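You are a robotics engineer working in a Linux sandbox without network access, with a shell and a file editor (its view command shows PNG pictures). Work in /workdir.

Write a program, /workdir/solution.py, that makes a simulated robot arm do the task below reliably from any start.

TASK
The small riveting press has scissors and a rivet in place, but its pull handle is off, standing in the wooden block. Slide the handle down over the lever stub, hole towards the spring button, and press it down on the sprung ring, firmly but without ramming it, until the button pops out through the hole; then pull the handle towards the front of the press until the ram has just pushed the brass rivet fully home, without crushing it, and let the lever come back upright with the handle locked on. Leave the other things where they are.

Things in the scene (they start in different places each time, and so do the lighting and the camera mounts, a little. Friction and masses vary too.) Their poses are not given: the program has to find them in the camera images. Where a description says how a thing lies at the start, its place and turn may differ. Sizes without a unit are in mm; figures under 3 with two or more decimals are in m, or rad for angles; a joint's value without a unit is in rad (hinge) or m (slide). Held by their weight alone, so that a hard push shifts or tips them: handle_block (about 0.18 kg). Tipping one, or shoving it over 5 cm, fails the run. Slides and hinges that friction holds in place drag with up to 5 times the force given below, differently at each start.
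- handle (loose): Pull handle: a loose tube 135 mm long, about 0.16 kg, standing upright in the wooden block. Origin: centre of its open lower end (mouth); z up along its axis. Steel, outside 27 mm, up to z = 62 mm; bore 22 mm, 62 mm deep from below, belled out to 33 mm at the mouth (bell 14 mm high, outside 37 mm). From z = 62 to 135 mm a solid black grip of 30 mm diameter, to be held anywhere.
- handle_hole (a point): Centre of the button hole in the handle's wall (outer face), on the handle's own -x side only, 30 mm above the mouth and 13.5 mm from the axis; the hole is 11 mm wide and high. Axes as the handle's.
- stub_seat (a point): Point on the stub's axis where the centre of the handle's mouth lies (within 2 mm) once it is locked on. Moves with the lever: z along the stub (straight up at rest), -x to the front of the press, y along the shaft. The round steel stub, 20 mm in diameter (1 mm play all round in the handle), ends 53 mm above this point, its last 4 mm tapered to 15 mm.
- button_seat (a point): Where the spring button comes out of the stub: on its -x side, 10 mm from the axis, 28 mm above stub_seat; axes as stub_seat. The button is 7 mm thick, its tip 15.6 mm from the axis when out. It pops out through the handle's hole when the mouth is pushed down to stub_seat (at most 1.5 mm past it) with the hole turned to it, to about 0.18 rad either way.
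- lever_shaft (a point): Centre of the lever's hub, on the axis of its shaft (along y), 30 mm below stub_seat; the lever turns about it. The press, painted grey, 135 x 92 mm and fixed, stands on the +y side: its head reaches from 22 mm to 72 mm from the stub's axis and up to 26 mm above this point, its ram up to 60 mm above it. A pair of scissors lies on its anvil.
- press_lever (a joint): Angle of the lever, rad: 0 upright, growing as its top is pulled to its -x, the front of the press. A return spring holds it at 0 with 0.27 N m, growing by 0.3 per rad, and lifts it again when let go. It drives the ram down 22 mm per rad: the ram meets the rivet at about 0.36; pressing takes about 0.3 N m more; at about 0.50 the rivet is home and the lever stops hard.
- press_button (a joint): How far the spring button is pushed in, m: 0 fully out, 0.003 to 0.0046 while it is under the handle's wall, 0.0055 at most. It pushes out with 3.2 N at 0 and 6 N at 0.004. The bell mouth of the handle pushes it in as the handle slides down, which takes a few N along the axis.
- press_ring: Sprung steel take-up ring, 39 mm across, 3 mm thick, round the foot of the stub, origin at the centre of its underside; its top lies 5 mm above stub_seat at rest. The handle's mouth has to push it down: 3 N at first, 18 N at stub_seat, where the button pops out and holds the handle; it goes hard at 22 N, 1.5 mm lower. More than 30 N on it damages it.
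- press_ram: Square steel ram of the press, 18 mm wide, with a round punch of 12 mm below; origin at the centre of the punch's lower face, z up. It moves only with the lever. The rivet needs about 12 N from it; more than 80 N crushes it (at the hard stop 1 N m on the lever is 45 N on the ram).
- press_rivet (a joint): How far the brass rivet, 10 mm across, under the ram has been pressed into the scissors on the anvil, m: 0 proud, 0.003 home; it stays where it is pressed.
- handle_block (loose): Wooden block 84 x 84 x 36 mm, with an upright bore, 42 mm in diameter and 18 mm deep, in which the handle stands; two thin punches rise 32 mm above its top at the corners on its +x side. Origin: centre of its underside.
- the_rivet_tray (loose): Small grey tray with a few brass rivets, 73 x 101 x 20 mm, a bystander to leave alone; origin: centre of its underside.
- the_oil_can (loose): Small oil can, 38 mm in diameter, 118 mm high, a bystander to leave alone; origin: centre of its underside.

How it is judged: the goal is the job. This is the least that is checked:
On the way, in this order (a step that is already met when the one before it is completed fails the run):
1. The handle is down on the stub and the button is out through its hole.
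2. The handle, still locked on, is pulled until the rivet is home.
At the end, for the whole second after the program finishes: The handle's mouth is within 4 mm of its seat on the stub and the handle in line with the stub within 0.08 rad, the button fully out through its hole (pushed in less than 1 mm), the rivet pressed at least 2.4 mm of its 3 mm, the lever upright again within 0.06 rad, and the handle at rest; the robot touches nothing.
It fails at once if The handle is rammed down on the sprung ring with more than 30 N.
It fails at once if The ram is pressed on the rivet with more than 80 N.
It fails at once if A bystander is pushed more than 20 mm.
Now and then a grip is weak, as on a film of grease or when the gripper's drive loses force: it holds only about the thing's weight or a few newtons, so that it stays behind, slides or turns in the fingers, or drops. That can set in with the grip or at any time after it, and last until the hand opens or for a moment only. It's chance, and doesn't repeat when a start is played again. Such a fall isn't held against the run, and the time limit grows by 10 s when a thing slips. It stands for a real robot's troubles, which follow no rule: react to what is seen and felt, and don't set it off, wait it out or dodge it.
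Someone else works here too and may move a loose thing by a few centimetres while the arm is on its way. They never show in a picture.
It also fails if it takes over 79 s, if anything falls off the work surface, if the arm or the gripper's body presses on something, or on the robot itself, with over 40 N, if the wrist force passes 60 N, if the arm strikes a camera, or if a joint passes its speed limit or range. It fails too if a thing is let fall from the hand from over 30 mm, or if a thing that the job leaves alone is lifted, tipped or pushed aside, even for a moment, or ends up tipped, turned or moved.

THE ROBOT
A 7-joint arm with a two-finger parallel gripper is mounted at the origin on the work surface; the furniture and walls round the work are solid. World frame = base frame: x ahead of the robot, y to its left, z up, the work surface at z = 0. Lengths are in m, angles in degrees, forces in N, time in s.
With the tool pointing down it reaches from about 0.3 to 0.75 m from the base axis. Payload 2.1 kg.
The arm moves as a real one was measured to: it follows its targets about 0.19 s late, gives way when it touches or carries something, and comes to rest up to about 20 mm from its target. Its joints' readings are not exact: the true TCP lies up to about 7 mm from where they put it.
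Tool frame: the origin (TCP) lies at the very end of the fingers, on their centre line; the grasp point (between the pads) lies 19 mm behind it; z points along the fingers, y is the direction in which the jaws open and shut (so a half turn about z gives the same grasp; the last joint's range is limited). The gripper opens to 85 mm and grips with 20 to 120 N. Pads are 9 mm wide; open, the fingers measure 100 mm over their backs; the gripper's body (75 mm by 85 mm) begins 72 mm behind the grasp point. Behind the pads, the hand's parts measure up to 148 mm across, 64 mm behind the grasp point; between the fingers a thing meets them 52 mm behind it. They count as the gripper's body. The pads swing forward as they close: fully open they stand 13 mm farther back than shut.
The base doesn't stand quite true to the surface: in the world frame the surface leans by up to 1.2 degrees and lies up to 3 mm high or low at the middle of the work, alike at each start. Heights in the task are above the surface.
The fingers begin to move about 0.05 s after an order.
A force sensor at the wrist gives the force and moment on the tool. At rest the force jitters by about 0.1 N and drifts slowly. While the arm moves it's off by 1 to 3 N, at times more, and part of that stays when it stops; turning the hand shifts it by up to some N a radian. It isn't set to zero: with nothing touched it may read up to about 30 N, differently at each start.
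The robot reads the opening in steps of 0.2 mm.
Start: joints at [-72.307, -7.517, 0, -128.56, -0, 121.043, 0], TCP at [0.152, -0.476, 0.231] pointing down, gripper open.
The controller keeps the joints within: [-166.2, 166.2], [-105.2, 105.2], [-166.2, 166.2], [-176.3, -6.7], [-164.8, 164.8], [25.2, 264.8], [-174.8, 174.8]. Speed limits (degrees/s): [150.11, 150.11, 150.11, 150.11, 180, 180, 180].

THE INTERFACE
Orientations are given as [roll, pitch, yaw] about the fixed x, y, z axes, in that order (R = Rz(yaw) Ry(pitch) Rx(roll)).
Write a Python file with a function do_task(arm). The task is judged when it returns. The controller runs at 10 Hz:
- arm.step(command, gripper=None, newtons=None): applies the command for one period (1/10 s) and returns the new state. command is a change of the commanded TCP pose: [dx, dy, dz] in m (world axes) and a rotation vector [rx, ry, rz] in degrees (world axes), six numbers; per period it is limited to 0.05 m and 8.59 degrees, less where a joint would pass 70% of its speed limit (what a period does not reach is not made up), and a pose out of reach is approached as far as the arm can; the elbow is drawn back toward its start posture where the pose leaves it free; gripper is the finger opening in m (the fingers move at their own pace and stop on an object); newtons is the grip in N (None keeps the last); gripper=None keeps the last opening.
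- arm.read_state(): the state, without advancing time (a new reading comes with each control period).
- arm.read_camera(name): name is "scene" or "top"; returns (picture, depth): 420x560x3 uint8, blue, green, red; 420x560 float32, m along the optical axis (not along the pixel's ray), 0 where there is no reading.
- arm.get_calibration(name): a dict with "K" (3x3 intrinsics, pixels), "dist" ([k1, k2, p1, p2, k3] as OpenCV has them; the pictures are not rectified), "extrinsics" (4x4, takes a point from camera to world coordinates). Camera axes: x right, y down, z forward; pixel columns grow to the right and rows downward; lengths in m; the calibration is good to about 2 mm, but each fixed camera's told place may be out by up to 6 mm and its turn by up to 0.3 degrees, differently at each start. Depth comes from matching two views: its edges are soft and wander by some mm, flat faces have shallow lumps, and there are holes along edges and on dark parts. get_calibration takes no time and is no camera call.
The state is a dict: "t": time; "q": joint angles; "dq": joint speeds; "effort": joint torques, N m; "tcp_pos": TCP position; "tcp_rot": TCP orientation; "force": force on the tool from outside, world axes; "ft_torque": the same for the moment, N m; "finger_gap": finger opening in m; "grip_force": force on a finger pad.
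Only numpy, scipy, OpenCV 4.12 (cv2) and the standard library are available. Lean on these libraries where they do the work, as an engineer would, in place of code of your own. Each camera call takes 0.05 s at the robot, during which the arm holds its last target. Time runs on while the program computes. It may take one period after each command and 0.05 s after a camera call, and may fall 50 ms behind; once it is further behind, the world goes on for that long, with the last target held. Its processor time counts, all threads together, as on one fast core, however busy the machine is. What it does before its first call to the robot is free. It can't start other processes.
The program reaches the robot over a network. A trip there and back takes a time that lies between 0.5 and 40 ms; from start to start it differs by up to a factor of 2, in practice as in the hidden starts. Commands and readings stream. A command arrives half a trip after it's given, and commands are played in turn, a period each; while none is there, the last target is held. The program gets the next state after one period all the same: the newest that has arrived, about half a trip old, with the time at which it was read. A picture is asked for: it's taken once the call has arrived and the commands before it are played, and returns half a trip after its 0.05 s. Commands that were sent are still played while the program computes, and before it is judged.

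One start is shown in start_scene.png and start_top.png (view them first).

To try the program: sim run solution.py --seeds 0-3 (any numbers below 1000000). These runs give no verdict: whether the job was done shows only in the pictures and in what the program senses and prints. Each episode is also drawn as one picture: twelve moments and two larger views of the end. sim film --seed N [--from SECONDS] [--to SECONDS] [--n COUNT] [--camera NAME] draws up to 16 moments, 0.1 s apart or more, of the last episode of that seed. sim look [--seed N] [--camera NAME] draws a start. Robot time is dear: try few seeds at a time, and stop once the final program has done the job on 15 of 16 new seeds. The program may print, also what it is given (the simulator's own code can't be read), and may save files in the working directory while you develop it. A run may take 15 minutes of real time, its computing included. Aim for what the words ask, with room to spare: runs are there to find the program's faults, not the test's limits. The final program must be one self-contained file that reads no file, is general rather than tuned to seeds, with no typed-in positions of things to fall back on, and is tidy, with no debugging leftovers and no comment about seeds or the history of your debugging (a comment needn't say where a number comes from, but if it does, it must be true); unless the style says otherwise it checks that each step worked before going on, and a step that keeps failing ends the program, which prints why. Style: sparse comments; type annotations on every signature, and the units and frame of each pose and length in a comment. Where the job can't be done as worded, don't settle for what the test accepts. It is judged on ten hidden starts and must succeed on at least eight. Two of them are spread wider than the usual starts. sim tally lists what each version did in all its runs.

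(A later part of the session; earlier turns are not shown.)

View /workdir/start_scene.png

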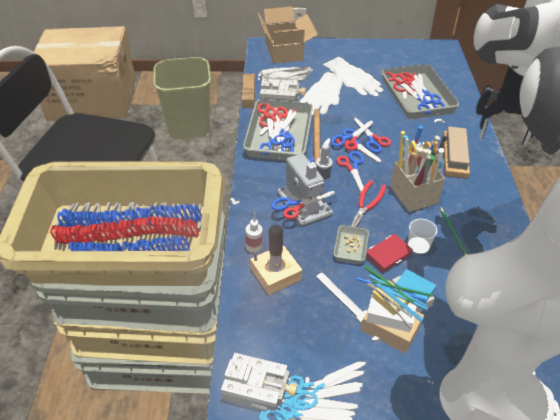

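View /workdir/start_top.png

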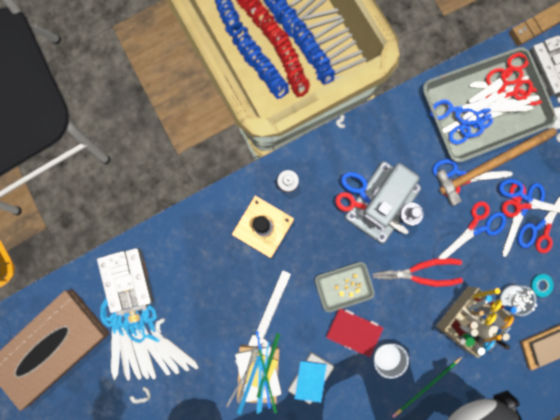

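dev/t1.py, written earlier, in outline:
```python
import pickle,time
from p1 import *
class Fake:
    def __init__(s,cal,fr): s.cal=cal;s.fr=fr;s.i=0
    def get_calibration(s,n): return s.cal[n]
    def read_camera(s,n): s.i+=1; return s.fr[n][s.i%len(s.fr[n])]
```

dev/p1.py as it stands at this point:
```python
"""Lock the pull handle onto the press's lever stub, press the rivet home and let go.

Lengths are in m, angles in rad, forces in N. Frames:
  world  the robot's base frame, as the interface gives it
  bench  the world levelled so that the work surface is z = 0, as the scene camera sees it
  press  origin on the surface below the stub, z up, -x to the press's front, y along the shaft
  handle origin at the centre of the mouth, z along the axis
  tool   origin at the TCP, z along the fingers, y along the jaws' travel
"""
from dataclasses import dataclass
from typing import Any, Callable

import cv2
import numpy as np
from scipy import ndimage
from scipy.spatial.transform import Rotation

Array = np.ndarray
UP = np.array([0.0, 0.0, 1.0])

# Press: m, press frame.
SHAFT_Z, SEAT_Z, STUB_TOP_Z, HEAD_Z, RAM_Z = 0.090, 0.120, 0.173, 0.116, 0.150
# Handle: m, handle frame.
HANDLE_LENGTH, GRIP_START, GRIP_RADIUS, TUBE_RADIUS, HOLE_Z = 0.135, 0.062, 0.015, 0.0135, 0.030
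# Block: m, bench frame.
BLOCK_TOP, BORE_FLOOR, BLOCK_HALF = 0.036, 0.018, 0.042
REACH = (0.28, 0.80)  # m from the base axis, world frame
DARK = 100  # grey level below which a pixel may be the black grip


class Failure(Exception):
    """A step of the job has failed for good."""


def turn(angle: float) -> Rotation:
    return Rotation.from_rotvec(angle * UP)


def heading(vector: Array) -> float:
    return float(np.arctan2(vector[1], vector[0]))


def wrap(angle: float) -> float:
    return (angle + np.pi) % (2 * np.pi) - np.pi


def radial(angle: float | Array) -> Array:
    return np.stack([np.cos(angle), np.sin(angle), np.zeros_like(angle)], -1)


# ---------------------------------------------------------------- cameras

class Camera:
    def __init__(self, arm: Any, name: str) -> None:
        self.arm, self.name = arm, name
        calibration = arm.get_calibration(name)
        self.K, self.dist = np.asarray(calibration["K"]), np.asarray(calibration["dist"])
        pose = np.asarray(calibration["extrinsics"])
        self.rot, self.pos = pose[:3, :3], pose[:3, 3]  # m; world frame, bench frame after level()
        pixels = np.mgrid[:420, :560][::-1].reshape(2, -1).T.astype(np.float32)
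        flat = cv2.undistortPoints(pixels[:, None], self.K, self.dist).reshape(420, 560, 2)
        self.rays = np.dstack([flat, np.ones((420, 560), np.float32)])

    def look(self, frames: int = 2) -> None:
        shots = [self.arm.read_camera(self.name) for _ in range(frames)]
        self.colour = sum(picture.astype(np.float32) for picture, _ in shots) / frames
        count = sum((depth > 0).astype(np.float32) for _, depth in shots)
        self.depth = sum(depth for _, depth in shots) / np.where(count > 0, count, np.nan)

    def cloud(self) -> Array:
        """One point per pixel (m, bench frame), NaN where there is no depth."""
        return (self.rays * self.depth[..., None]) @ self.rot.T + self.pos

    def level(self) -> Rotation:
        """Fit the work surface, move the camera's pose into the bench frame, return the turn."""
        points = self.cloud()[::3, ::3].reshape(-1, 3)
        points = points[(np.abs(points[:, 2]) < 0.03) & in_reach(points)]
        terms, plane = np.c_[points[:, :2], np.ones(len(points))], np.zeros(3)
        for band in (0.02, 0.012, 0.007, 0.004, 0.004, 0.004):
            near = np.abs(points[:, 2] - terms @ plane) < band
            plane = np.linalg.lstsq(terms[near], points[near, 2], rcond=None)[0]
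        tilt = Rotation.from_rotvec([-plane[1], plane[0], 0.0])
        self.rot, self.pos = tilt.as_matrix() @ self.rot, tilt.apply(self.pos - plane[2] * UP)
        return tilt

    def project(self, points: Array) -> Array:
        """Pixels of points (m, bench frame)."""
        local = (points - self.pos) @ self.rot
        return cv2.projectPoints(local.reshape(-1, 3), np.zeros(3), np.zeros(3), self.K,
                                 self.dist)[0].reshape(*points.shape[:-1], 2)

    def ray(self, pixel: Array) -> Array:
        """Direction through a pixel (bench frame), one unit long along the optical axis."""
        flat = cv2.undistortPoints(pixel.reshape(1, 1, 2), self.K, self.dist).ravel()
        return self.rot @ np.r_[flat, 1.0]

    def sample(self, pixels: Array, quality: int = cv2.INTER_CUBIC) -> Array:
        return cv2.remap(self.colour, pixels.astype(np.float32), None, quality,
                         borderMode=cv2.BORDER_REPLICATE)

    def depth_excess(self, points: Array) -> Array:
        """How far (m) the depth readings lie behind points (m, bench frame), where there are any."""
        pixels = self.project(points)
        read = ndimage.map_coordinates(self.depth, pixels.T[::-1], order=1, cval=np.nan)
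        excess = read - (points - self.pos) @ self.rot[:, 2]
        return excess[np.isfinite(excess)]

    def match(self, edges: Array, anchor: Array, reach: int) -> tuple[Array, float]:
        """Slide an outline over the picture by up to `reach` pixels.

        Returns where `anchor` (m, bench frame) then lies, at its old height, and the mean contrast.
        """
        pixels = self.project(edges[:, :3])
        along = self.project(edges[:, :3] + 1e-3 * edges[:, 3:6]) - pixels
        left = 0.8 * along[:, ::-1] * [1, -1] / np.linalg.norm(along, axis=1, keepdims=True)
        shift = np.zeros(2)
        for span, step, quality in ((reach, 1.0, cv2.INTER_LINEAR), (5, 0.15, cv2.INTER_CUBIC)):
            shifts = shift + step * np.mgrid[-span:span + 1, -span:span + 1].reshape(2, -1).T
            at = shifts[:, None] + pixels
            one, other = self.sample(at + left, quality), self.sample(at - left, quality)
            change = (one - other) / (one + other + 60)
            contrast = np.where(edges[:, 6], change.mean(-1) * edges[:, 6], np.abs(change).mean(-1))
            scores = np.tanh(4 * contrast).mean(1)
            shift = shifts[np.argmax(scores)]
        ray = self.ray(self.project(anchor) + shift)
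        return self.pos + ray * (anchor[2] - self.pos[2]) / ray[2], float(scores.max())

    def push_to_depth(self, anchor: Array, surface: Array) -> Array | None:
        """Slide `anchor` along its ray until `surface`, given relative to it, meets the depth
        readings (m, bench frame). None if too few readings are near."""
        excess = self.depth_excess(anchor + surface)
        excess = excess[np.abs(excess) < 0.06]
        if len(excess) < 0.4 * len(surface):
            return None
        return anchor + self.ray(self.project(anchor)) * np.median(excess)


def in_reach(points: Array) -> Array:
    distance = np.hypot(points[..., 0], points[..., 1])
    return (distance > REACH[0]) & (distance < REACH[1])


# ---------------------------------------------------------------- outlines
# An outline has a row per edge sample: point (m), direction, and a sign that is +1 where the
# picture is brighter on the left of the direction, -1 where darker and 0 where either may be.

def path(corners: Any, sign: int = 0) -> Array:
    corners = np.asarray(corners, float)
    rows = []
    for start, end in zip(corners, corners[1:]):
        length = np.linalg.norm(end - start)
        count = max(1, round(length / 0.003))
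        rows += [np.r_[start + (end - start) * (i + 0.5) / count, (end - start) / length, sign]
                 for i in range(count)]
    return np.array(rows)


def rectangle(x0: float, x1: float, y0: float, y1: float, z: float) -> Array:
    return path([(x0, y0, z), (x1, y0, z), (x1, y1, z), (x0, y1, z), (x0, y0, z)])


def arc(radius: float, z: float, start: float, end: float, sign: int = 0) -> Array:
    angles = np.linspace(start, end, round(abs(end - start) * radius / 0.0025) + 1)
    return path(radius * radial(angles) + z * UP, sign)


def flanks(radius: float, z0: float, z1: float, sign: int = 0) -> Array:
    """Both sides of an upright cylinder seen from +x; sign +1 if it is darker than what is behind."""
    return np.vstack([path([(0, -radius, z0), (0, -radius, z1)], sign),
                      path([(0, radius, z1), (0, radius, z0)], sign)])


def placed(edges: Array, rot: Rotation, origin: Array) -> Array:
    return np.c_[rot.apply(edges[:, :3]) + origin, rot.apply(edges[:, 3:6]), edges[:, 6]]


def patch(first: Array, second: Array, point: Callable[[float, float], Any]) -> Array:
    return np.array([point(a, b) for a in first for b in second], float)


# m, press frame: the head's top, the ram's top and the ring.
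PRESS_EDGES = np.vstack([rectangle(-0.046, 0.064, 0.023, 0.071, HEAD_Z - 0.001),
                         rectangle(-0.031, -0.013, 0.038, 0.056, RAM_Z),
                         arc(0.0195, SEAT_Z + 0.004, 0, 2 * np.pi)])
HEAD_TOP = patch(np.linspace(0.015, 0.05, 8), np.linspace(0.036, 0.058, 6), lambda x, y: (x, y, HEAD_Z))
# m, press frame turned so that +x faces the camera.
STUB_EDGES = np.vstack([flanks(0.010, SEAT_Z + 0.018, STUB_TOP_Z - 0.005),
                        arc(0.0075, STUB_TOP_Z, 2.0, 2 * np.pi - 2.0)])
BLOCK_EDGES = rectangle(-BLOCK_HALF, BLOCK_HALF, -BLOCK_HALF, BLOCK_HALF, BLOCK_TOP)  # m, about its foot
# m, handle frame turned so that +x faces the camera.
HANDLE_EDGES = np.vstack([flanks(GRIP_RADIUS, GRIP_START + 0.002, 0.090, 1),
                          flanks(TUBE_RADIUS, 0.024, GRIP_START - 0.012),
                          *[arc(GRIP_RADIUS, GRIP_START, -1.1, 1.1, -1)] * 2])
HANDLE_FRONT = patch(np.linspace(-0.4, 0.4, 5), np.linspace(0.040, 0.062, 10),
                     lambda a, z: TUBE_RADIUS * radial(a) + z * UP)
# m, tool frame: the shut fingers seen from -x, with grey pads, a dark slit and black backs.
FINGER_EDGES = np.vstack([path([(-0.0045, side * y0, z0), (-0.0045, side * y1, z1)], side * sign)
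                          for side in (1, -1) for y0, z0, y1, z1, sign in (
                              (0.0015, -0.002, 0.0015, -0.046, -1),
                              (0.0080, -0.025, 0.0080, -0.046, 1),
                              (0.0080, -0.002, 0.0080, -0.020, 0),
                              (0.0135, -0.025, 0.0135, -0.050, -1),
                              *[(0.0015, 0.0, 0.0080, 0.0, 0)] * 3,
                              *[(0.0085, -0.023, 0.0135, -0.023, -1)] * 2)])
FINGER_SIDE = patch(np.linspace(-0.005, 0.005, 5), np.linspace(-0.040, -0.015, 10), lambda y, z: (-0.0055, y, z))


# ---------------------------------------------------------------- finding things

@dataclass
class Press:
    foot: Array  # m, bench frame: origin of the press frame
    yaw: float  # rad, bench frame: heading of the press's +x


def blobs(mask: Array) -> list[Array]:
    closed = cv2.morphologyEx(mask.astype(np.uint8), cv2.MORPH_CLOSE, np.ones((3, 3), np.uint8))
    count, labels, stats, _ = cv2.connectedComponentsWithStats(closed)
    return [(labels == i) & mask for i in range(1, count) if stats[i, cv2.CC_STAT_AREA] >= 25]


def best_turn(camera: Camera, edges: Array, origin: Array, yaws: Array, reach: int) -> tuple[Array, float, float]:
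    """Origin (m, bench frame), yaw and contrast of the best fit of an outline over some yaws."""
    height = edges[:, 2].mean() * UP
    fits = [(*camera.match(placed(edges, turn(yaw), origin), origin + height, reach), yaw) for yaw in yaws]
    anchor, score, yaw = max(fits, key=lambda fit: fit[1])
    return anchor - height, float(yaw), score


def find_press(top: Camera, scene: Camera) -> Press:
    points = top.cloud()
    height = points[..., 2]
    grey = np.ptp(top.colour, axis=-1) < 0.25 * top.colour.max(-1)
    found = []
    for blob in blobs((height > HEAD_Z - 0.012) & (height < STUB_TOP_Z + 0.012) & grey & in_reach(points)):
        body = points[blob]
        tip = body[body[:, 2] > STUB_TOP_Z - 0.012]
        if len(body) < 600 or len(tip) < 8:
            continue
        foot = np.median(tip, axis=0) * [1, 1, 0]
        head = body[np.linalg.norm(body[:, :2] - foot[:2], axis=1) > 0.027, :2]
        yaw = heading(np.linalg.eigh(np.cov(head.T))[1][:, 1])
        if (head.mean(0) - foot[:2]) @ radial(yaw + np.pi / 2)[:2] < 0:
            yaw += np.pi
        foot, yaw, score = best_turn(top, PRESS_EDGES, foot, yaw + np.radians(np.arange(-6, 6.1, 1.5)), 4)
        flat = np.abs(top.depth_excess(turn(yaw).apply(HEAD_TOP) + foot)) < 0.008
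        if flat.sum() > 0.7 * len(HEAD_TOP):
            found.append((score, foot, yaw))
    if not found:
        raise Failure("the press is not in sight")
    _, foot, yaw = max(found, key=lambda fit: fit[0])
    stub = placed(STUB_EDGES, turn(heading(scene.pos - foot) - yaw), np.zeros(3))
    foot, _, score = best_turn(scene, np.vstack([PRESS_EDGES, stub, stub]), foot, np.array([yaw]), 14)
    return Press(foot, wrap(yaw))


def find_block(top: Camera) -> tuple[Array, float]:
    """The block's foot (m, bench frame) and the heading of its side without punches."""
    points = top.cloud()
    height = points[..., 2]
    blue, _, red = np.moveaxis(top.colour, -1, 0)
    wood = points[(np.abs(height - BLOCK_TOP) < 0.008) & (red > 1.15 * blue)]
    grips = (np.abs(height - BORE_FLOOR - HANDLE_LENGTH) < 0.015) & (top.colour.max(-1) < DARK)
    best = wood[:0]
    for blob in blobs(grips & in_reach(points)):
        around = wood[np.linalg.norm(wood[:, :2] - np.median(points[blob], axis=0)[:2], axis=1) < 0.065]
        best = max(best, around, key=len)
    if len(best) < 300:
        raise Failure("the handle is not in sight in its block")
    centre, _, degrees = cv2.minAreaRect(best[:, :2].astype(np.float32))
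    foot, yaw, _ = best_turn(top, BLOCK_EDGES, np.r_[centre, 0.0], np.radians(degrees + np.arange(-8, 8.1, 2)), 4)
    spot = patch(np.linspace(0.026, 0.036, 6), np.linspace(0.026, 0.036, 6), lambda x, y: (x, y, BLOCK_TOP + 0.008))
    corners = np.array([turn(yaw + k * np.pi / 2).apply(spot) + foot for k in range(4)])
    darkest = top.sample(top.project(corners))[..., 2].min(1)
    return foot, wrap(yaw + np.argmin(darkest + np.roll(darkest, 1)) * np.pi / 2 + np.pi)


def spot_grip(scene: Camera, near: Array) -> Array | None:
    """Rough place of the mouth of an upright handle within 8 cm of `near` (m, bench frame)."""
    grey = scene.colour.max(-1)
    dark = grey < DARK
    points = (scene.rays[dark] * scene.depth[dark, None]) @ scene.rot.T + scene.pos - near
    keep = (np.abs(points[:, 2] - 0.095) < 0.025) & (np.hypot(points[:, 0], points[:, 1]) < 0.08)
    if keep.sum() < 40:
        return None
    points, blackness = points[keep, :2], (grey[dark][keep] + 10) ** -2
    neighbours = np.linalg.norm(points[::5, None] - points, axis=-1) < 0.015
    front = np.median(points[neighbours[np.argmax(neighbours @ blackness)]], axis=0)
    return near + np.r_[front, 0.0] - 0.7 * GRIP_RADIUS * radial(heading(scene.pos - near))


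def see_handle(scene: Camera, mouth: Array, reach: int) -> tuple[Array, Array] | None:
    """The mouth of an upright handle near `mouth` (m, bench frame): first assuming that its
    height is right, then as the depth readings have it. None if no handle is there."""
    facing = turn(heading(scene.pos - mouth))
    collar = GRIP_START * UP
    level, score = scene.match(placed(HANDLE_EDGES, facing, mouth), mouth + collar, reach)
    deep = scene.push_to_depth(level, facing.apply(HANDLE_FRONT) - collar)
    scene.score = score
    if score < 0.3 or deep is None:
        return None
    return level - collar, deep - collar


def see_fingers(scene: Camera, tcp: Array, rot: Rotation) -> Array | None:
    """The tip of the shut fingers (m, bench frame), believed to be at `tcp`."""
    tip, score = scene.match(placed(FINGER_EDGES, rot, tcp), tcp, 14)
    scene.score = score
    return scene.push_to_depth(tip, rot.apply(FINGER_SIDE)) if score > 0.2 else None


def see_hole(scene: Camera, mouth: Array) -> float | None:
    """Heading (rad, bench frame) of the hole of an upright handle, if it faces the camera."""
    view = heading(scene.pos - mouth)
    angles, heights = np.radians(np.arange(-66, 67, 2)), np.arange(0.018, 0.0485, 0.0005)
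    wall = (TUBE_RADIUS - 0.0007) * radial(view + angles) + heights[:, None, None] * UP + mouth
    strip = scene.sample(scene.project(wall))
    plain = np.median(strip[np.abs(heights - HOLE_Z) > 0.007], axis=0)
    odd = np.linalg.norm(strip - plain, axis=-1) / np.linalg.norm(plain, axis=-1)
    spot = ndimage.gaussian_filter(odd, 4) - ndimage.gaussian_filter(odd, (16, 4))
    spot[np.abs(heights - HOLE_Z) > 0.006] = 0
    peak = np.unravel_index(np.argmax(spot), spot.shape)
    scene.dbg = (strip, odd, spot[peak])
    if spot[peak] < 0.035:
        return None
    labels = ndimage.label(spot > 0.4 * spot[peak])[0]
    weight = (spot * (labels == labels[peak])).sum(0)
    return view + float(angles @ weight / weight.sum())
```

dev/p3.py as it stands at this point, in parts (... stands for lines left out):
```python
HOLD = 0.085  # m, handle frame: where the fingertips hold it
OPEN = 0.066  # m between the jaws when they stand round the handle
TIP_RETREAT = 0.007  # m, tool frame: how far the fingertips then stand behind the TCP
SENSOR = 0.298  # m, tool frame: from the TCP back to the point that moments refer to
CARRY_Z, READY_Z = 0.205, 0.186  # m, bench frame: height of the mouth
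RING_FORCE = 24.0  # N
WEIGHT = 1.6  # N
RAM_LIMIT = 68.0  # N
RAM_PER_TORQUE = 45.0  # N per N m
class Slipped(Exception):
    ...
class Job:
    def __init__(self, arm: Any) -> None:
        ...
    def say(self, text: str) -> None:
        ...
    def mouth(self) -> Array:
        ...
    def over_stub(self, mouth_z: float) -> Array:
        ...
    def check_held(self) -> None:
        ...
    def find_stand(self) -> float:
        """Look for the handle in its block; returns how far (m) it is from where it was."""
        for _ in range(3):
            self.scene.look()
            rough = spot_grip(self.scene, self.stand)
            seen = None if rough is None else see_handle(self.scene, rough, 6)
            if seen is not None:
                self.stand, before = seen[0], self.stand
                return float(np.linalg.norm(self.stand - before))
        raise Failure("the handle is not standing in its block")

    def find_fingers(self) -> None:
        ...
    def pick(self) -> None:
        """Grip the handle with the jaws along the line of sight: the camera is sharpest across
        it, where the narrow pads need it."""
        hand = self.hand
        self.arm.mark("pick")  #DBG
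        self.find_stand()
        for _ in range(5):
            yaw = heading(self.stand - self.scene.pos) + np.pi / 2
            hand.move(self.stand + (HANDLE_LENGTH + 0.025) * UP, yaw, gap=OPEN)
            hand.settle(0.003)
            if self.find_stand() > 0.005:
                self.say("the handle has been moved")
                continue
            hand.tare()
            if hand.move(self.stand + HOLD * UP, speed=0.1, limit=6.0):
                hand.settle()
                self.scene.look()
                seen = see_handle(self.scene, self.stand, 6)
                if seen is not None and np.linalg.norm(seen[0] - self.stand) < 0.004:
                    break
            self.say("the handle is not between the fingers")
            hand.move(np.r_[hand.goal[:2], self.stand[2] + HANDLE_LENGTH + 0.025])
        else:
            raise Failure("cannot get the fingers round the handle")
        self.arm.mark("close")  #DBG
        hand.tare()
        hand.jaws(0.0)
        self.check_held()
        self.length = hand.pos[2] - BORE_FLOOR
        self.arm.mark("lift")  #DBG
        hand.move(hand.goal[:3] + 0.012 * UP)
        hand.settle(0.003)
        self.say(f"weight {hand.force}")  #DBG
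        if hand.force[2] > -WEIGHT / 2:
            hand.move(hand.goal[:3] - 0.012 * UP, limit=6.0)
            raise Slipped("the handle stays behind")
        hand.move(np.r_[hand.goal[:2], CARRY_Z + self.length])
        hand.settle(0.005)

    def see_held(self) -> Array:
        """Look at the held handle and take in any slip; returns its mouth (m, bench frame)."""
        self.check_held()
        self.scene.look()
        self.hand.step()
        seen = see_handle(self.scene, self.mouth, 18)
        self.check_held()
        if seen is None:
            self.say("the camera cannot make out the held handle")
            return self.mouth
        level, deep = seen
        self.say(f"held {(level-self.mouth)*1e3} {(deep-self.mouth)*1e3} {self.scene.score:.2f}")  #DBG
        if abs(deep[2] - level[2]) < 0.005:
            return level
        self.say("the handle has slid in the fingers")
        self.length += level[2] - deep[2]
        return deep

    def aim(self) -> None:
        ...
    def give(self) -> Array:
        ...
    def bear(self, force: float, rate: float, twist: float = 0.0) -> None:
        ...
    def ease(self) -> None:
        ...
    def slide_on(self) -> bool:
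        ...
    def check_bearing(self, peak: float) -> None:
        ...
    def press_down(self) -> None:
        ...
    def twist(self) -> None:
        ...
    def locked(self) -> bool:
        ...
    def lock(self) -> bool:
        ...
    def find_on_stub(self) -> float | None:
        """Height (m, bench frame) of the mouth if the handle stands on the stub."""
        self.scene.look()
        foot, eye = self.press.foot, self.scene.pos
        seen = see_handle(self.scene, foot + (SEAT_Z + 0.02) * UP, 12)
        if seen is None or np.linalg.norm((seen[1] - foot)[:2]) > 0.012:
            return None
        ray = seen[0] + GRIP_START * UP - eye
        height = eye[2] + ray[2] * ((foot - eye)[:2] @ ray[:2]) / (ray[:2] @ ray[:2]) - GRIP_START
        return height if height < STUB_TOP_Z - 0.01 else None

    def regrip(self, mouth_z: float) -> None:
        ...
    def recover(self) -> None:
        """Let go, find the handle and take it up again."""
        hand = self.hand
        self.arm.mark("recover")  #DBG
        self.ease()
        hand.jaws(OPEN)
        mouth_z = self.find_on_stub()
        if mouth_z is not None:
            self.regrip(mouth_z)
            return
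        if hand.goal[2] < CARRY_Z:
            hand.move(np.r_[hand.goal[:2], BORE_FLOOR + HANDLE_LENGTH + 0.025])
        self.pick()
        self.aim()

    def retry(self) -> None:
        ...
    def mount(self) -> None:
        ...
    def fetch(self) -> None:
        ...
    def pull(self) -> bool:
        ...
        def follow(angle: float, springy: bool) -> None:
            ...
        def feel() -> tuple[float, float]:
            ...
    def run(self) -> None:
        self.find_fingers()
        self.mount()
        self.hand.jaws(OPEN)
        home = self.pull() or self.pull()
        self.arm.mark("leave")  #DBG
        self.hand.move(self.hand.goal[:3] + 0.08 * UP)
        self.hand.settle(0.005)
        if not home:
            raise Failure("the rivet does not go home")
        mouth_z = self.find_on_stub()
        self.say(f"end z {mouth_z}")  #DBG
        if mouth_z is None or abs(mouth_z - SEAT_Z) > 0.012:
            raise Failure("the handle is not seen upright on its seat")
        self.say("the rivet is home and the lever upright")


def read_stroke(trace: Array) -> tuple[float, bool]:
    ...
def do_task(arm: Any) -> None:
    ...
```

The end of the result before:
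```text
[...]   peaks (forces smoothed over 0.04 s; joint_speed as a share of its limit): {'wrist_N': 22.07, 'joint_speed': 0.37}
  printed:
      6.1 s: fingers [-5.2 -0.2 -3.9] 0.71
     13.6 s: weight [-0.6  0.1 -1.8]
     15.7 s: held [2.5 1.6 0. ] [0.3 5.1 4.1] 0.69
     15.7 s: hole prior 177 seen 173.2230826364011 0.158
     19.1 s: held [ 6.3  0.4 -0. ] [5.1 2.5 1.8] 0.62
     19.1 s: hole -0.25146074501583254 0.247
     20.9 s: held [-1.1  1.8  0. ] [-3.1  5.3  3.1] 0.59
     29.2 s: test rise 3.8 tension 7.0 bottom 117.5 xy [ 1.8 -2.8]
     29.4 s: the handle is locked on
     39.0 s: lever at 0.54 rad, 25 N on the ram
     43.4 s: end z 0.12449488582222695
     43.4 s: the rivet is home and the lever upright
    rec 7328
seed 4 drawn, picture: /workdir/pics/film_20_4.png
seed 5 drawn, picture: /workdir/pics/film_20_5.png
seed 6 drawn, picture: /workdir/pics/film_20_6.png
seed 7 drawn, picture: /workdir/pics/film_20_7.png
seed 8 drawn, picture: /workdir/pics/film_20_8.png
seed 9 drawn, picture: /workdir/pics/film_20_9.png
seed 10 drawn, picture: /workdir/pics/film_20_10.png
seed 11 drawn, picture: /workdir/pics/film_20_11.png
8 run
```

```bash
cd /workdir/dev; cat > v10.py <<'E'
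import pickle,sys
from t1 import *
rows=[]
for k in sys.argv[1:]:
    d=pickle.load(open(f"../data/r{k}.pkl","rb"));sc=Camera(Fake(d["cal"],None),"scene");sc.rot,sc.pos=d["cam"];row=[]
    sh=[s for s in d["shots"] if s[1]=="pick"][:6]
    for j in (0,2,4):
        sc.arm.fr={"scene":[sh[j][3],sh[j+1][3]]};sc.look(2); g=d["log"][sh[4][0]-1]["goal"]*[1,1,0]+BORE_FLOOR*UP
        facing=turn(heading(sc.pos-g)); lv,score=sc.match(placed(HANDLE_EDGES,facing,g),g+GRIP_START*UP,6); r=see_handle(sc,g,6)
        print(k,j,(lv-g-GRIP_START*UP)*1e3,score,r and (r[1]-g)*1e3)
        row.append(draw(sc,placed(HANDLE_EDGES,facing,lv-GRIP_START*UP)[::2],g+.06*UP,25,8))
    rows.append(np.hstack(row))
cv2.imwrite("../pics/z1.png",np.vstack(rows))
E
python3 v10.py 3118 5062 4895
```

View /workdir/pics/z1.png

```text
3118 0 [-0.3 -0.2 -0. ] 0.6127455897085895 [-1.   1.1  1.9]
3118 2 [-0.3 -0.2 -0. ] 0.5312103247149282 [-1.2  1.4  2.4]
3118 4 [  7.1 -12.   -0. ] 0.3938405937778375 [-8.7 14.  40.1]
5062 0 [ 0.3  0.2 -0. ] 0.6050609575739435 [-0.8  1.7  2.5]
5062 2 [ 0. -0. -0.] 0.5632520075039232 [-1.7  2.4  3.9]
5062 4 [  7.4 -10.5  -0. ] 0.44335378024845606 [-11.4  15.9  42.9]
4895 0 [-0.2  0.3 -0. ] 0.7619454531571691 [-1.3  2.2  3.1]
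4895 2 [-0.2  0.3 -0. ] 0.7557825417840252 [-1.1  1.8  2.5]
4895 4 [  8.4 -13.8  -0. ] 0.6721098543359578 None
```

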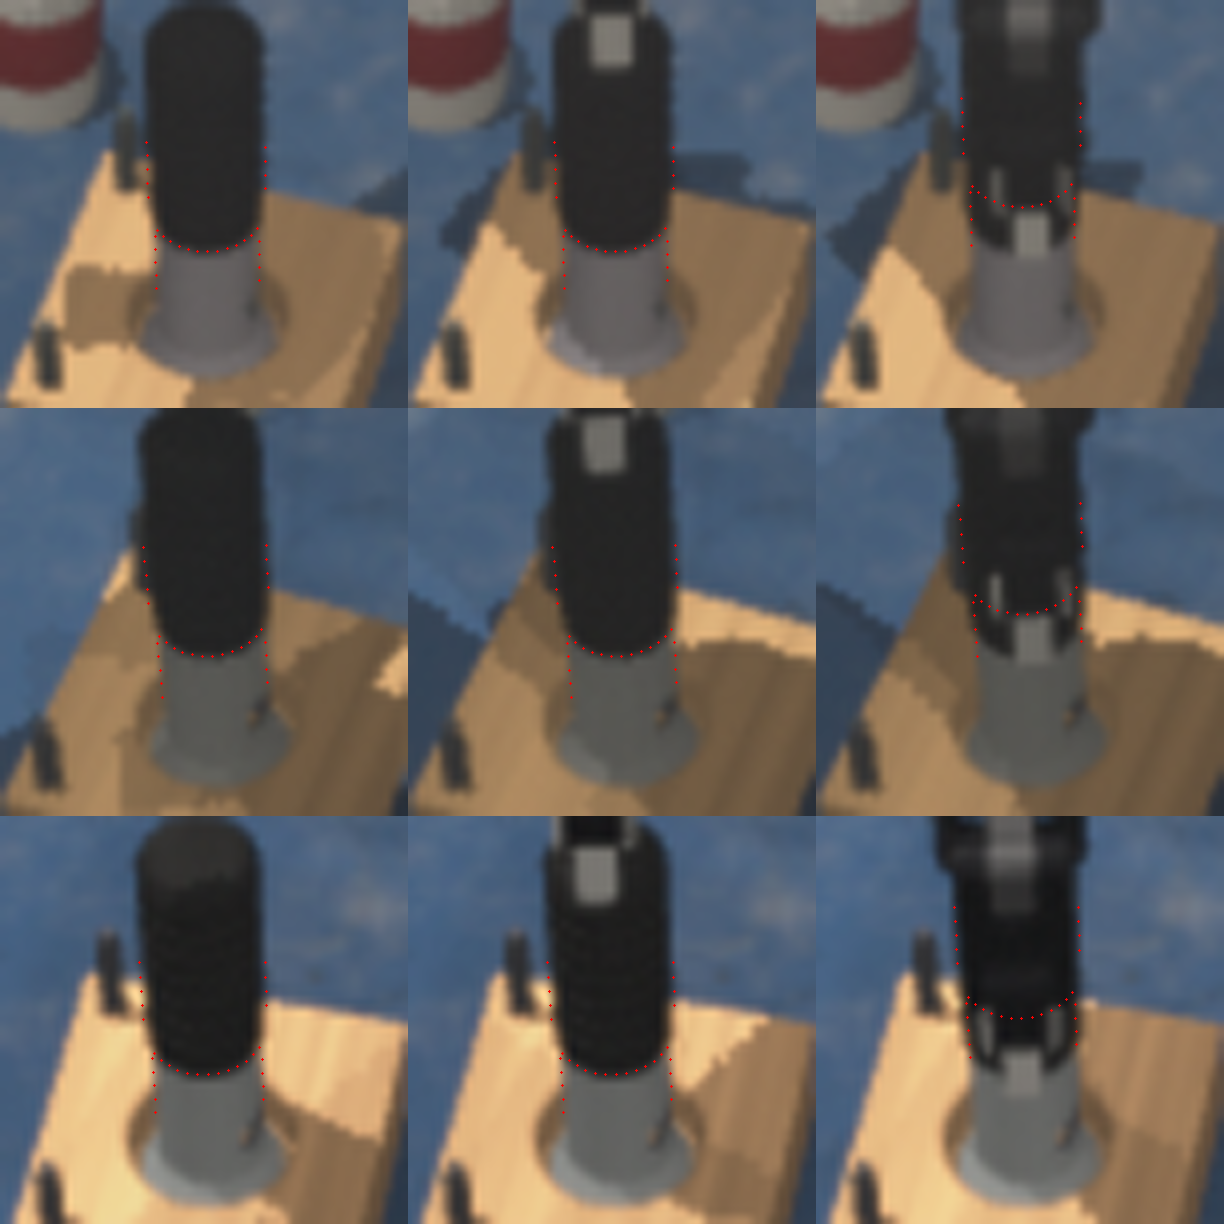

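```bash
cd /workdir/dev; python3 - <<'E'
s=open("p1.py").read()
s=s.replace("HANDLE_LENGTH, GRIP_START, GRIP_RADIUS, TUBE_RADIUS, HOLE_Z = 0.135, 0.062, 0.015, 0.0135, 0.030","HANDLE_LENGTH, GRIP_RADIUS, TUBE_RADIUS, HOLE_Z = 0.135, 0.015, 0.0135, 0.030\nCOLLAR_Z = 0.065  # m, handle frame: where the black grip is seen to begin")
s=s.replace("GRIP_START","COLLAR_Z").replace("(-0.0055, y, z)","(-0.0025, y, z)")
a=s.index("def see_handle"); b=s.index("def see_fingers")
s=s[:a]+'''def see_handle(scene: Camera, near: Array, reach: int) -> Array | None:
    """The mouth (m, bench frame) of an upright handle within `reach` pixels of `near`."""
    facing, collar = turn(heading(scene.pos - near)), COLLAR_Z * UP
    found, score = scene.match(placed(HANDLE_EDGES, facing, near), near + collar, reach)
    found = scene.push_to_depth(found, facing.apply(HANDLE_FRONT) - collar)
    scene.score = score  #DBG
    return None if score < 0.35 or found is None else found - collar


def at_height(scene: Camera, mouth: Array, z: float) -> Array:
    """Where a seen mouth lies (m, bench frame) given its height z, which beats the depth readings."""
    ray = mouth + COLLAR_Z * UP - scene.pos
    return mouth + ray * (z - mouth[2]) / ray[2]


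'''+s[b:]
s=s.replace("    scene.score = score\n","    scene.score = score  #DBG\n").replace("spot[peak])\n    if spot","spot[peak])  #DBG\n    if spot")
open("p1.py","w").write(s)
s=open("p3.py").read()
def rep(a,b):
    global s
    assert a in s,a
    s=s.replace(a,b)
rep('''            if seen is not None:
                self.stand, before = seen[0], self.stand''','''            if seen is not None and abs(seen[2] - BORE_FLOOR) < 0.012:
                self.say(f"stand dz {(seen[2]-BORE_FLOOR)*1e3:.1f} {self.scene.score:.2f}")  #DBG
                self.stand, before = at_height(self.scene, seen, BORE_FLOOR), self.stand''')
a=s.index("            if hand.move(self.stand + HOLD * UP"); b=s.index("            self.say(\"the handle is not between")
s=s[:a]+'''            if hand.move(self.stand + (HANDLE_LENGTH - 0.012) * UP, speed=0.1, limit=6.0):
                hand.settle(0.004)
                if self.find_stand() < 0.005 and hand.move(self.stand + HOLD * UP, speed=0.1, limit=6.0):
                    break
'''+s[b:]
rep('''        self.arm.mark("close")  #DBG
''','''        self.arm.mark("close")  #DBG
        hand.settle()
''')
rep("see_handle(self.scene, self.mouth, 18)","see_handle(self.scene, self.mouth - 0.018 * UP, 13)")
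rep("level, deep = seen","level, deep = at_height(self.scene, seen, self.mouth[2]), seen")
rep("< 0.005:\n            return level","< 0.007:\n            return level")
rep('''np.linalg.norm((seen[1] - foot)[:2]) > 0.012''','''np.linalg.norm((seen - foot)[:2]) > 0.012''')
rep("ray = seen[0] + GRIP_START * UP - eye","ray = seen + COLLAR_Z * UP - eye")
rep("- GRIP_START\n","- COLLAR_Z\n")
rep('''        hand.jaws(OPEN)
        mouth_z''','''        hand.jaws(OPEN)
        hand.move(hand.goal[:3] + 0.065 * UP)
        hand.settle(0.005)
        mouth_z''')
rep('''        if mouth_z is not None:
            self.regrip(mouth_z)
            return
        if hand.goal[2] < CARRY_Z:
            hand.move(np.r_[hand.goal[:2], BORE_FLOOR + HANDLE_LENGTH + 0.025])
        self.pick()
        self.aim()
''','''        if mouth_z is None:
            self.fetch()
        else:
            self.regrip(mouth_z)
''')
open("p3.py","w").write(s)
E
cat p1.py p2.py p3.py rec.py > proto.py; cd ..; sim run dev/proto.py --seeds 4,7,9,12-20 | grep -v "drawn\|printed"
```

```text
seed 4: ran (43.93 s, 0.09 s of it while the program computed)
  peaks (forces smoothed over 0.04 s; joint_speed as a share of its limit): {'wrist_N': 23.33, 'joint_speed': 0.38}
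      0.5 s: stand dz -2.5 0.62
      5.7 s: fingers [-6.  9. -1.] 0.58
      5.7 s: stand dz -1.0 0.60
      8.3 s: stand dz -0.7 0.52
      9.9 s: stand dz -1.2 0.53
     13.4 s: weight [-0.3  0.7 -1.5]
     15.5 s: held [2.4 0.2 0. ] [ 2.5  0.  -0.3] 0.61
     15.5 s: hole prior -166 seen 177.91408610483668 0.043
     18.3 s: held [6.5 3.1 0. ] [ 8.1  0.1 -2.6] 0.60
     18.3 s: hole 16.081268198099696 0.187
     20.0 s: held [-0.5 -3.2  0. ] [ 0.8 -5.6 -2.1] 0.55
     27.9 s: test rise 3.7 tension 6.8 bottom 117.6 xy [0.1 0.2]
     28.0 s: the handle is locked on
     38.2 s: lever at 0.52 rad, 25 N on the ram
     42.5 s: end z 0.120541937219866
     42.5 s: the rivet is home and the lever upright
    rec 3118
seed 7: ran (43.86 s, 0.1 s of it while the program computed)
  peaks (forces smoothed over 0.04 s; joint_speed as a share of its limit): {'wrist_N': 23.05, 'joint_speed': 0.38}
      0.5 s: stand dz -0.2 0.64
      5.7 s: fingers [-8.   6.7  1.6] 0.66
      5.7 s: stand dz -0.1 0.59
      8.4 s: stand dz -0.8 0.55
     10.0 s: stand dz -1.4 0.55
     13.4 s: weight [-0.3  0.1 -0.9]
     15.5 s: held [ 1.5 -0.7  0. ] [ 2.1 -1.4 -1. ] 0.61
     15.5 s: hole prior -168 seen 176.50467628874418 0.139
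     18.8 s: held [5.8 1.2 0. ] [ 8.5 -3.7 -4. ] 0.44
     18.8 s: hole 4.009859979303226 0.085
     20.9 s: held [0.2 0.1 0. ] [ 2.4 -3.9 -3.3] 0.37
     28.0 s: test rise 3.6 tension 6.8 bottom 117.8 xy [0.5 1.6]
     28.1 s: the handle is locked on
     38.1 s: lever at 0.53 rad, 28 N on the ram
     42.4 s: end z 0.12065820541055056
     42.4 s: the rivet is home and the lever upright
    rec 5062
seed 9: ran (45.13 s, 0.1 s of it while the program computed)
  peaks (forces smoothed over 0.04 s; joint_speed as a share of its limit): {'wrist_N': 21.61, 'joint_speed': 0.37}
      0.6 s: stand dz 0.5 0.75
      6.1 s: fingers [-7.   6.8 -1.4] 0.68
      6.1 s: stand dz -0.0 0.74
      8.9 s: stand dz 0.2 0.73
     10.4 s: stand dz -0.1 0.70
     14.0 s: weight [ 0.  -0.1 -2.1]
     16.1 s: held [-1.2  3.9  0. ] [ 0.1  1.7 -2.9] 0.66
     16.1 s: hole prior -164 seen 173.60027600849634 0.155
     19.4 s: held [ 1.6 10.4  0. ] [ 4.2  5.5 -3.9] 0.69
     19.4 s: hole 3.1109800400732763 0.244
     21.8 s: held [ 1.3 -1.1  0. ] [ 2.7 -3.7 -2.1] 0.71
     29.7 s: test rise 3.9 tension 6.9 bottom 118.1 xy [-0.5  2.3]
     29.8 s: the handle is locked on
     39.4 s: lever at 0.52 rad, 23 N on the ram
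     43.7 s: end z 0.11899093045151748
     43.7 s: the rivet is home and the lever upright
    rec 4895
seed 12: ran (44.67 s, 0.12 s of it while the program computed)
  peaks (forces smoothed over 0.04 s; joint_speed as a share of its limit): {'wrist_N': 21.86, 'joint_speed': 0.38}
      0.6 s: stand dz -1.3 0.75
      6.2 s: fingers [-4.   4.   1.4] 0.63
      6.2 s: stand dz -0.7 0.68
      9.0 s: stand dz -0.5 0.70
     10.5 s: stand dz -1.7 0.70
     14.2 s: weight [ 0.2 -0.2 -1.7]
     16.3 s: held [-0.5  2.5  0. ] [ 1.9 -1.2 -4.4] 0.44
     16.3 s: hole prior 172 seen 180.8104988722921 0.073
     19.1 s: held [3.2 3.  0. ] [ 5.1 -0.5 -3. ] 0.60
     19.1 s: hole 9.068519508572136 0.219
     21.3 s: held [ 0.5 -0.5  0. ] [ 2.  -3.4 -2.5] 0.64
     28.6 s: test rise 3.7 tension 6.6 bottom 117.4 xy [ 1.5 -1.3]
     28.7 s: the handle is locked on
     38.9 s: lever at 0.54 rad, 26 N on the ram
     43.2 s: end z 0.12213662704175138
     43.2 s: the rivet is home and the lever upright
    rec 2176
seed 13: ran (44.41 s, 0.15 s of it while the program computed)
  peaks (forces smoothed over 0.04 s; joint_speed as a share of its limit): {'wrist_N': 21.26, 'joint_speed': 0.37}
      0.6 s: stand dz 1.4 0.73
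      6.2 s: fingers [-7.   2.2 -1. ] 0.66
      6.2 s: stand dz 1.2 0.67
      8.9 s: stand dz 0.6 0.68
     10.4 s: stand dz 2.4 0.67
     14.0 s: weight [ 0.  -0.  -2.2]
     16.1 s: held [-0.9  3.4  0. ] [ 0.3  1.6 -2.4] 0.64
     16.1 s: hole prior 170 seen 166.89604882849184 0.183
     19.8 s: held [2.  6.2 0. ] [ 3.2  3.5 -2.2] 0.54
     19.8 s: hole -5.584126716394574 0.224
     21.8 s: held [ 0.3 -1.9  0. ] [ 1.4 -4.2 -2. ] 0.64
     29.4 s: test rise 3.7 tension 6.3 bottom 117.3 xy [ 0.7 -1.7]
     29.4 s: the handle is locked on
     38.6 s: lever at 0.53 rad, 23 N on the ram
     43.0 s: end z 0.12239096105180552
     43.0 s: the rivet is home and the lever upright
    rec 9971
seed 14: ran (44.07 s, 0.21 s of it while the program computed)
  peaks (forces smoothed over 0.04 s; joint_speed as a share of its limit): {'wrist_N': 22.54, 'joint_speed': 0.38}
      0.6 s: stand dz -2.4 0.58
      5.4 s: fingers [-2.4 10.7 -2.1] 0.58
      5.4 s: stand dz -1.3 0.59
      8.3 s: stand dz -1.0 0.59
      9.7 s: stand dz -0.9 0.59
     13.4 s: weight [-0.5  0.5 -2. ]
     15.4 s: held [0.3 3.2 0. ] [ 1.   2.3 -1.1] 0.53
     15.4 s: hole prior -159 seen 182.22174585180724 0.140
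     18.7 s: held [3.3 5.1 0. ] [ 5.9  0.5 -3.7] 0.47
     18.7 s: hole 2.043692431415799 0.171
     20.6 s: held [ 0.5 -0.2  0. ] [ 3.6 -5.9 -4.6] 0.48
     27.9 s: test rise 3.9 tension 6.5 bottom 117.6 xy [-0.6  1.7]
     27.9 s: the handle is locked on
     38.2 s: lever at 0.55 rad, 23 N on the ram
     42.5 s: end z 0.1199085503873158
     42.5 s: the rivet is home and the lever upright
    rec 5189
seed 15: ran (43.31 s, 0.17 s of it while the program computed)
  peaks (forces smoothed over 0.04 s; joint_speed as a share of its limit): {'wrist_N': 21.17, 'joint_speed': 0.38}
      0.5 s: stand dz -2.5 0.75
      5.1 s: fingers [-6.6  3.  -0.8] 0.65
      5.1 s: stand dz -2.0 0.74
      7.8 s: stand dz -2.3 0.71
      9.4 s: stand dz -1.6 0.70
     13.1 s: weight [ 0.   0.4 -2. ]
     15.1 s: held [1.1 0.8 0. ] [1.  1.  0.2] 0.74
     15.1 s: hole prior 153 seen 165.57411338713413 0.174
     18.1 s: held [2.6 1.8 0. ] [ 3.7 -0.  -1.6] 0.69
     18.1 s: hole 0.15456549341339187 0.250
     19.9 s: held [-1.1 -0.4  0. ] [-0.9 -0.7 -0.2] 0.67
     27.3 s: test rise 3.0 tension 7.3 bottom 115.0 xy [ 2.7 -0.7]
     27.4 s: the handle is locked on
     37.5 s: lever at 0.54 rad, 25 N on the ram
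     41.8 s: end z 0.1199089045875234
     41.8 s: the rivet is home and the lever upright
    rec 6965
seed 16: ran (45.45 s, 0.12 s of it while the program computed)
  peaks (forces smoothed over 0.04 s; joint_speed as a share of its limit): {'wrist_N': 22.13, 'joint_speed': 0.37}
      0.6 s: stand dz -0.5 0.77
      5.5 s: fingers [-1.9 10.1  1. ] 0.66
      5.5 s: stand dz -0.6 0.72
      8.3 s: stand dz -1.3 0.68
      9.8 s: stand dz -1.1 0.66
     13.4 s: weight [-0.1  0.2 -0.9]
     15.5 s: held [1.5 0.9 0. ] [ 1.7  0.6 -0.4] 0.64
     15.5 s: hole prior -159 seen None 0.006
     19.0 s: held [2.2 2.4 0. ] [ 4.1 -0.7 -2.8] 0.80
     19.0 s: hole 6.709771254995298 0.246
     20.9 s: held [ 1.7 -1.5  0. ] [ 3.  -3.7 -2. ] 0.74
     28.7 s: test rise 3.1 tension 6.2 bottom 116.4 xy [ 1.6 -1.6]
     28.8 s: the handle is locked on
     39.6 s: lever at 0.53 rad, 25 N on the ram
     43.9 s: end z 0.12051518654122467
     43.9 s: the rivet is home and the lever upright
    rec 3670
seed 17: ran (45.65 s, 0.17 s of it while the program computed)
  peaks (forces smoothed over 0.04 s; joint_speed as a share of its limit): {'wrist_N': 23.01, 'joint_speed': 0.38}
      0.6 s: stand dz -0.9 0.70
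      5.6 s: fingers [ 0.8  6.9 -0.8] 0.65
      5.6 s: stand dz -1.2 0.70
      8.4 s: stand dz -0.7 0.63
     10.0 s: stand dz 0.0 0.63
     13.5 s: weight [-0.4 -0.1 -2.3]
     15.6 s: held [-0.1  2.4  0. ] [ 0.2  2.  -0.6] 0.68
     15.6 s: hole prior -170 seen 183.00397119445498 0.118
     19.2 s: held [6.2 3.5 0. ] [ 6.8  2.1 -1.1] 0.55
     19.2 s: hole 10.299909453733433 0.242
     21.0 s: held [-1.8 -0.2  0. ] [-1.  -1.9 -1.5] 0.54
     29.6 s: test rise 3.7 tension 6.9 bottom 117.4 xy [ 0.2 -0.1]
     29.7 s: the handle is locked on
     39.8 s: lever at 0.53 rad, 24 N on the ram
     44.1 s: end z 0.12086782470741847
     44.1 s: the rivet is home and the lever upright
    rec 4600
seed 18: ran (43.43 s, 0.09 s of it while the program computed)
  peaks (forces smoothed over 0.04 s; joint_speed as a share of its limit): {'wrist_N': 21.71, 'joint_speed': 0.38}
      0.6 s: stand dz -3.9 0.62
      5.3 s: fingers [-2.6  2.5 -1.4] 0.62
      5.3 s: stand dz -3.4 0.49
      8.1 s: stand dz -3.9 0.51
      9.7 s: stand dz -0.9 0.51
     13.3 s: weight [-0.1 -0.1 -2.4]
     15.4 s: held [0.8 1.  0. ] [ 1.7 -0.5 -1.6] 0.55
     15.4 s: hole prior 151 seen 164.09857092597292 0.179
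     18.2 s: held [3.3 3.6 0. ] [ 5.1 -0.7 -3.4] 0.42
     18.2 s: hole -0.726395971950298 0.184
     20.1 s: held [-0.7 -2.   0. ] [ 1.4 -7.  -4.1] 0.48
     27.8 s: test rise 3.7 tension 6.8 bottom 118.2 xy [-0.8  1.5]
     27.9 s: the handle is locked on
     37.6 s: lever at 0.55 rad, 26 N on the ram
     42.0 s: end z 0.11942063715198775
     42.0 s: the rivet is home and the lever upright
    rec 4599
seed 19: ran (44.24 s, 0.1 s of it while the program computed)
  peaks (forces smoothed over 0.04 s; joint_speed as a share of its limit): {'wrist_N': 21.98, 'joint_speed': 0.38}
      0.6 s: stand dz -1.4 0.72
      5.7 s: fingers [-7.7  8.3 -2.6] 0.69
      5.7 s: stand dz -1.3 0.65
      8.4 s: stand dz -2.1 0.69
     10.0 s: stand dz -1.7 0.68
     13.6 s: weight [-0.8  0.2 -2.4]
     15.7 s: held [0.9 1.8 0. ] [ 1.6  0.8 -1.4] 0.68
     15.7 s: hole prior 165 seen 163.56079024375413 0.173
     18.6 s: held [5.8 5.2 0. ] [ 7.   2.9 -2. ] 0.69
     18.6 s: hole -1.6400592318294898 0.245
     20.9 s: held [-0.3 -1.2  0. ] [ 0.7 -3.  -1.6] 0.73
     28.4 s: test rise 3.7 tension 7.0 bottom 117.8 xy [-0.5  1.3]
     28.5 s: the handle is locked on
     38.5 s: lever at 0.54 rad, 26 N on the ram
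     42.8 s: end z 0.1202764947783393
     42.8 s: the rivet is home and the lever upright
    rec 0892
seed 20: ran (44.13 s, 0.11 s of it while the program computed)
  peaks (forces smoothed over 0.04 s; joint_speed as a share of its limit): {'wrist_N': 22.68, 'joint_speed': 0.38}
      0.6 s: stand dz -2.7 0.66
      5.3 s: fingers [-6.6  2.6 -2.6] 0.63
      5.3 s: stand dz -2.8 0.66
      8.1 s: stand dz -2.3 0.66
      9.7 s: stand dz -3.2 0.66
     13.2 s: weight [-0.2 -0.  -1.6]
     15.3 s: held [-0.7  3.3  0. ] [ 1.3  0.3 -3.2] 0.63
     15.3 s: hole prior 179 seen 166.22545248859856 0.229
     18.1 s: held [0.6 4.9 0. ] [ 2.2  2.3 -2.2] 0.61
     18.1 s: hole -5.088104178446571 0.220
     19.8 s: held [ 1.3 -0.1  0. ] [ 2.3 -1.8 -1.4] 0.63
     27.9 s: test rise 3.9 tension 6.8 bottom 116.8 xy [0.9 1. ]
     28.0 s: the handle is locked on
     38.3 s: lever at 0.56 rad, 25 N on the ram
     42.6 s: end z 0.12093103846109393
     42.6 s: the rivet is home and the lever upright
    rec 0553
12 run
```

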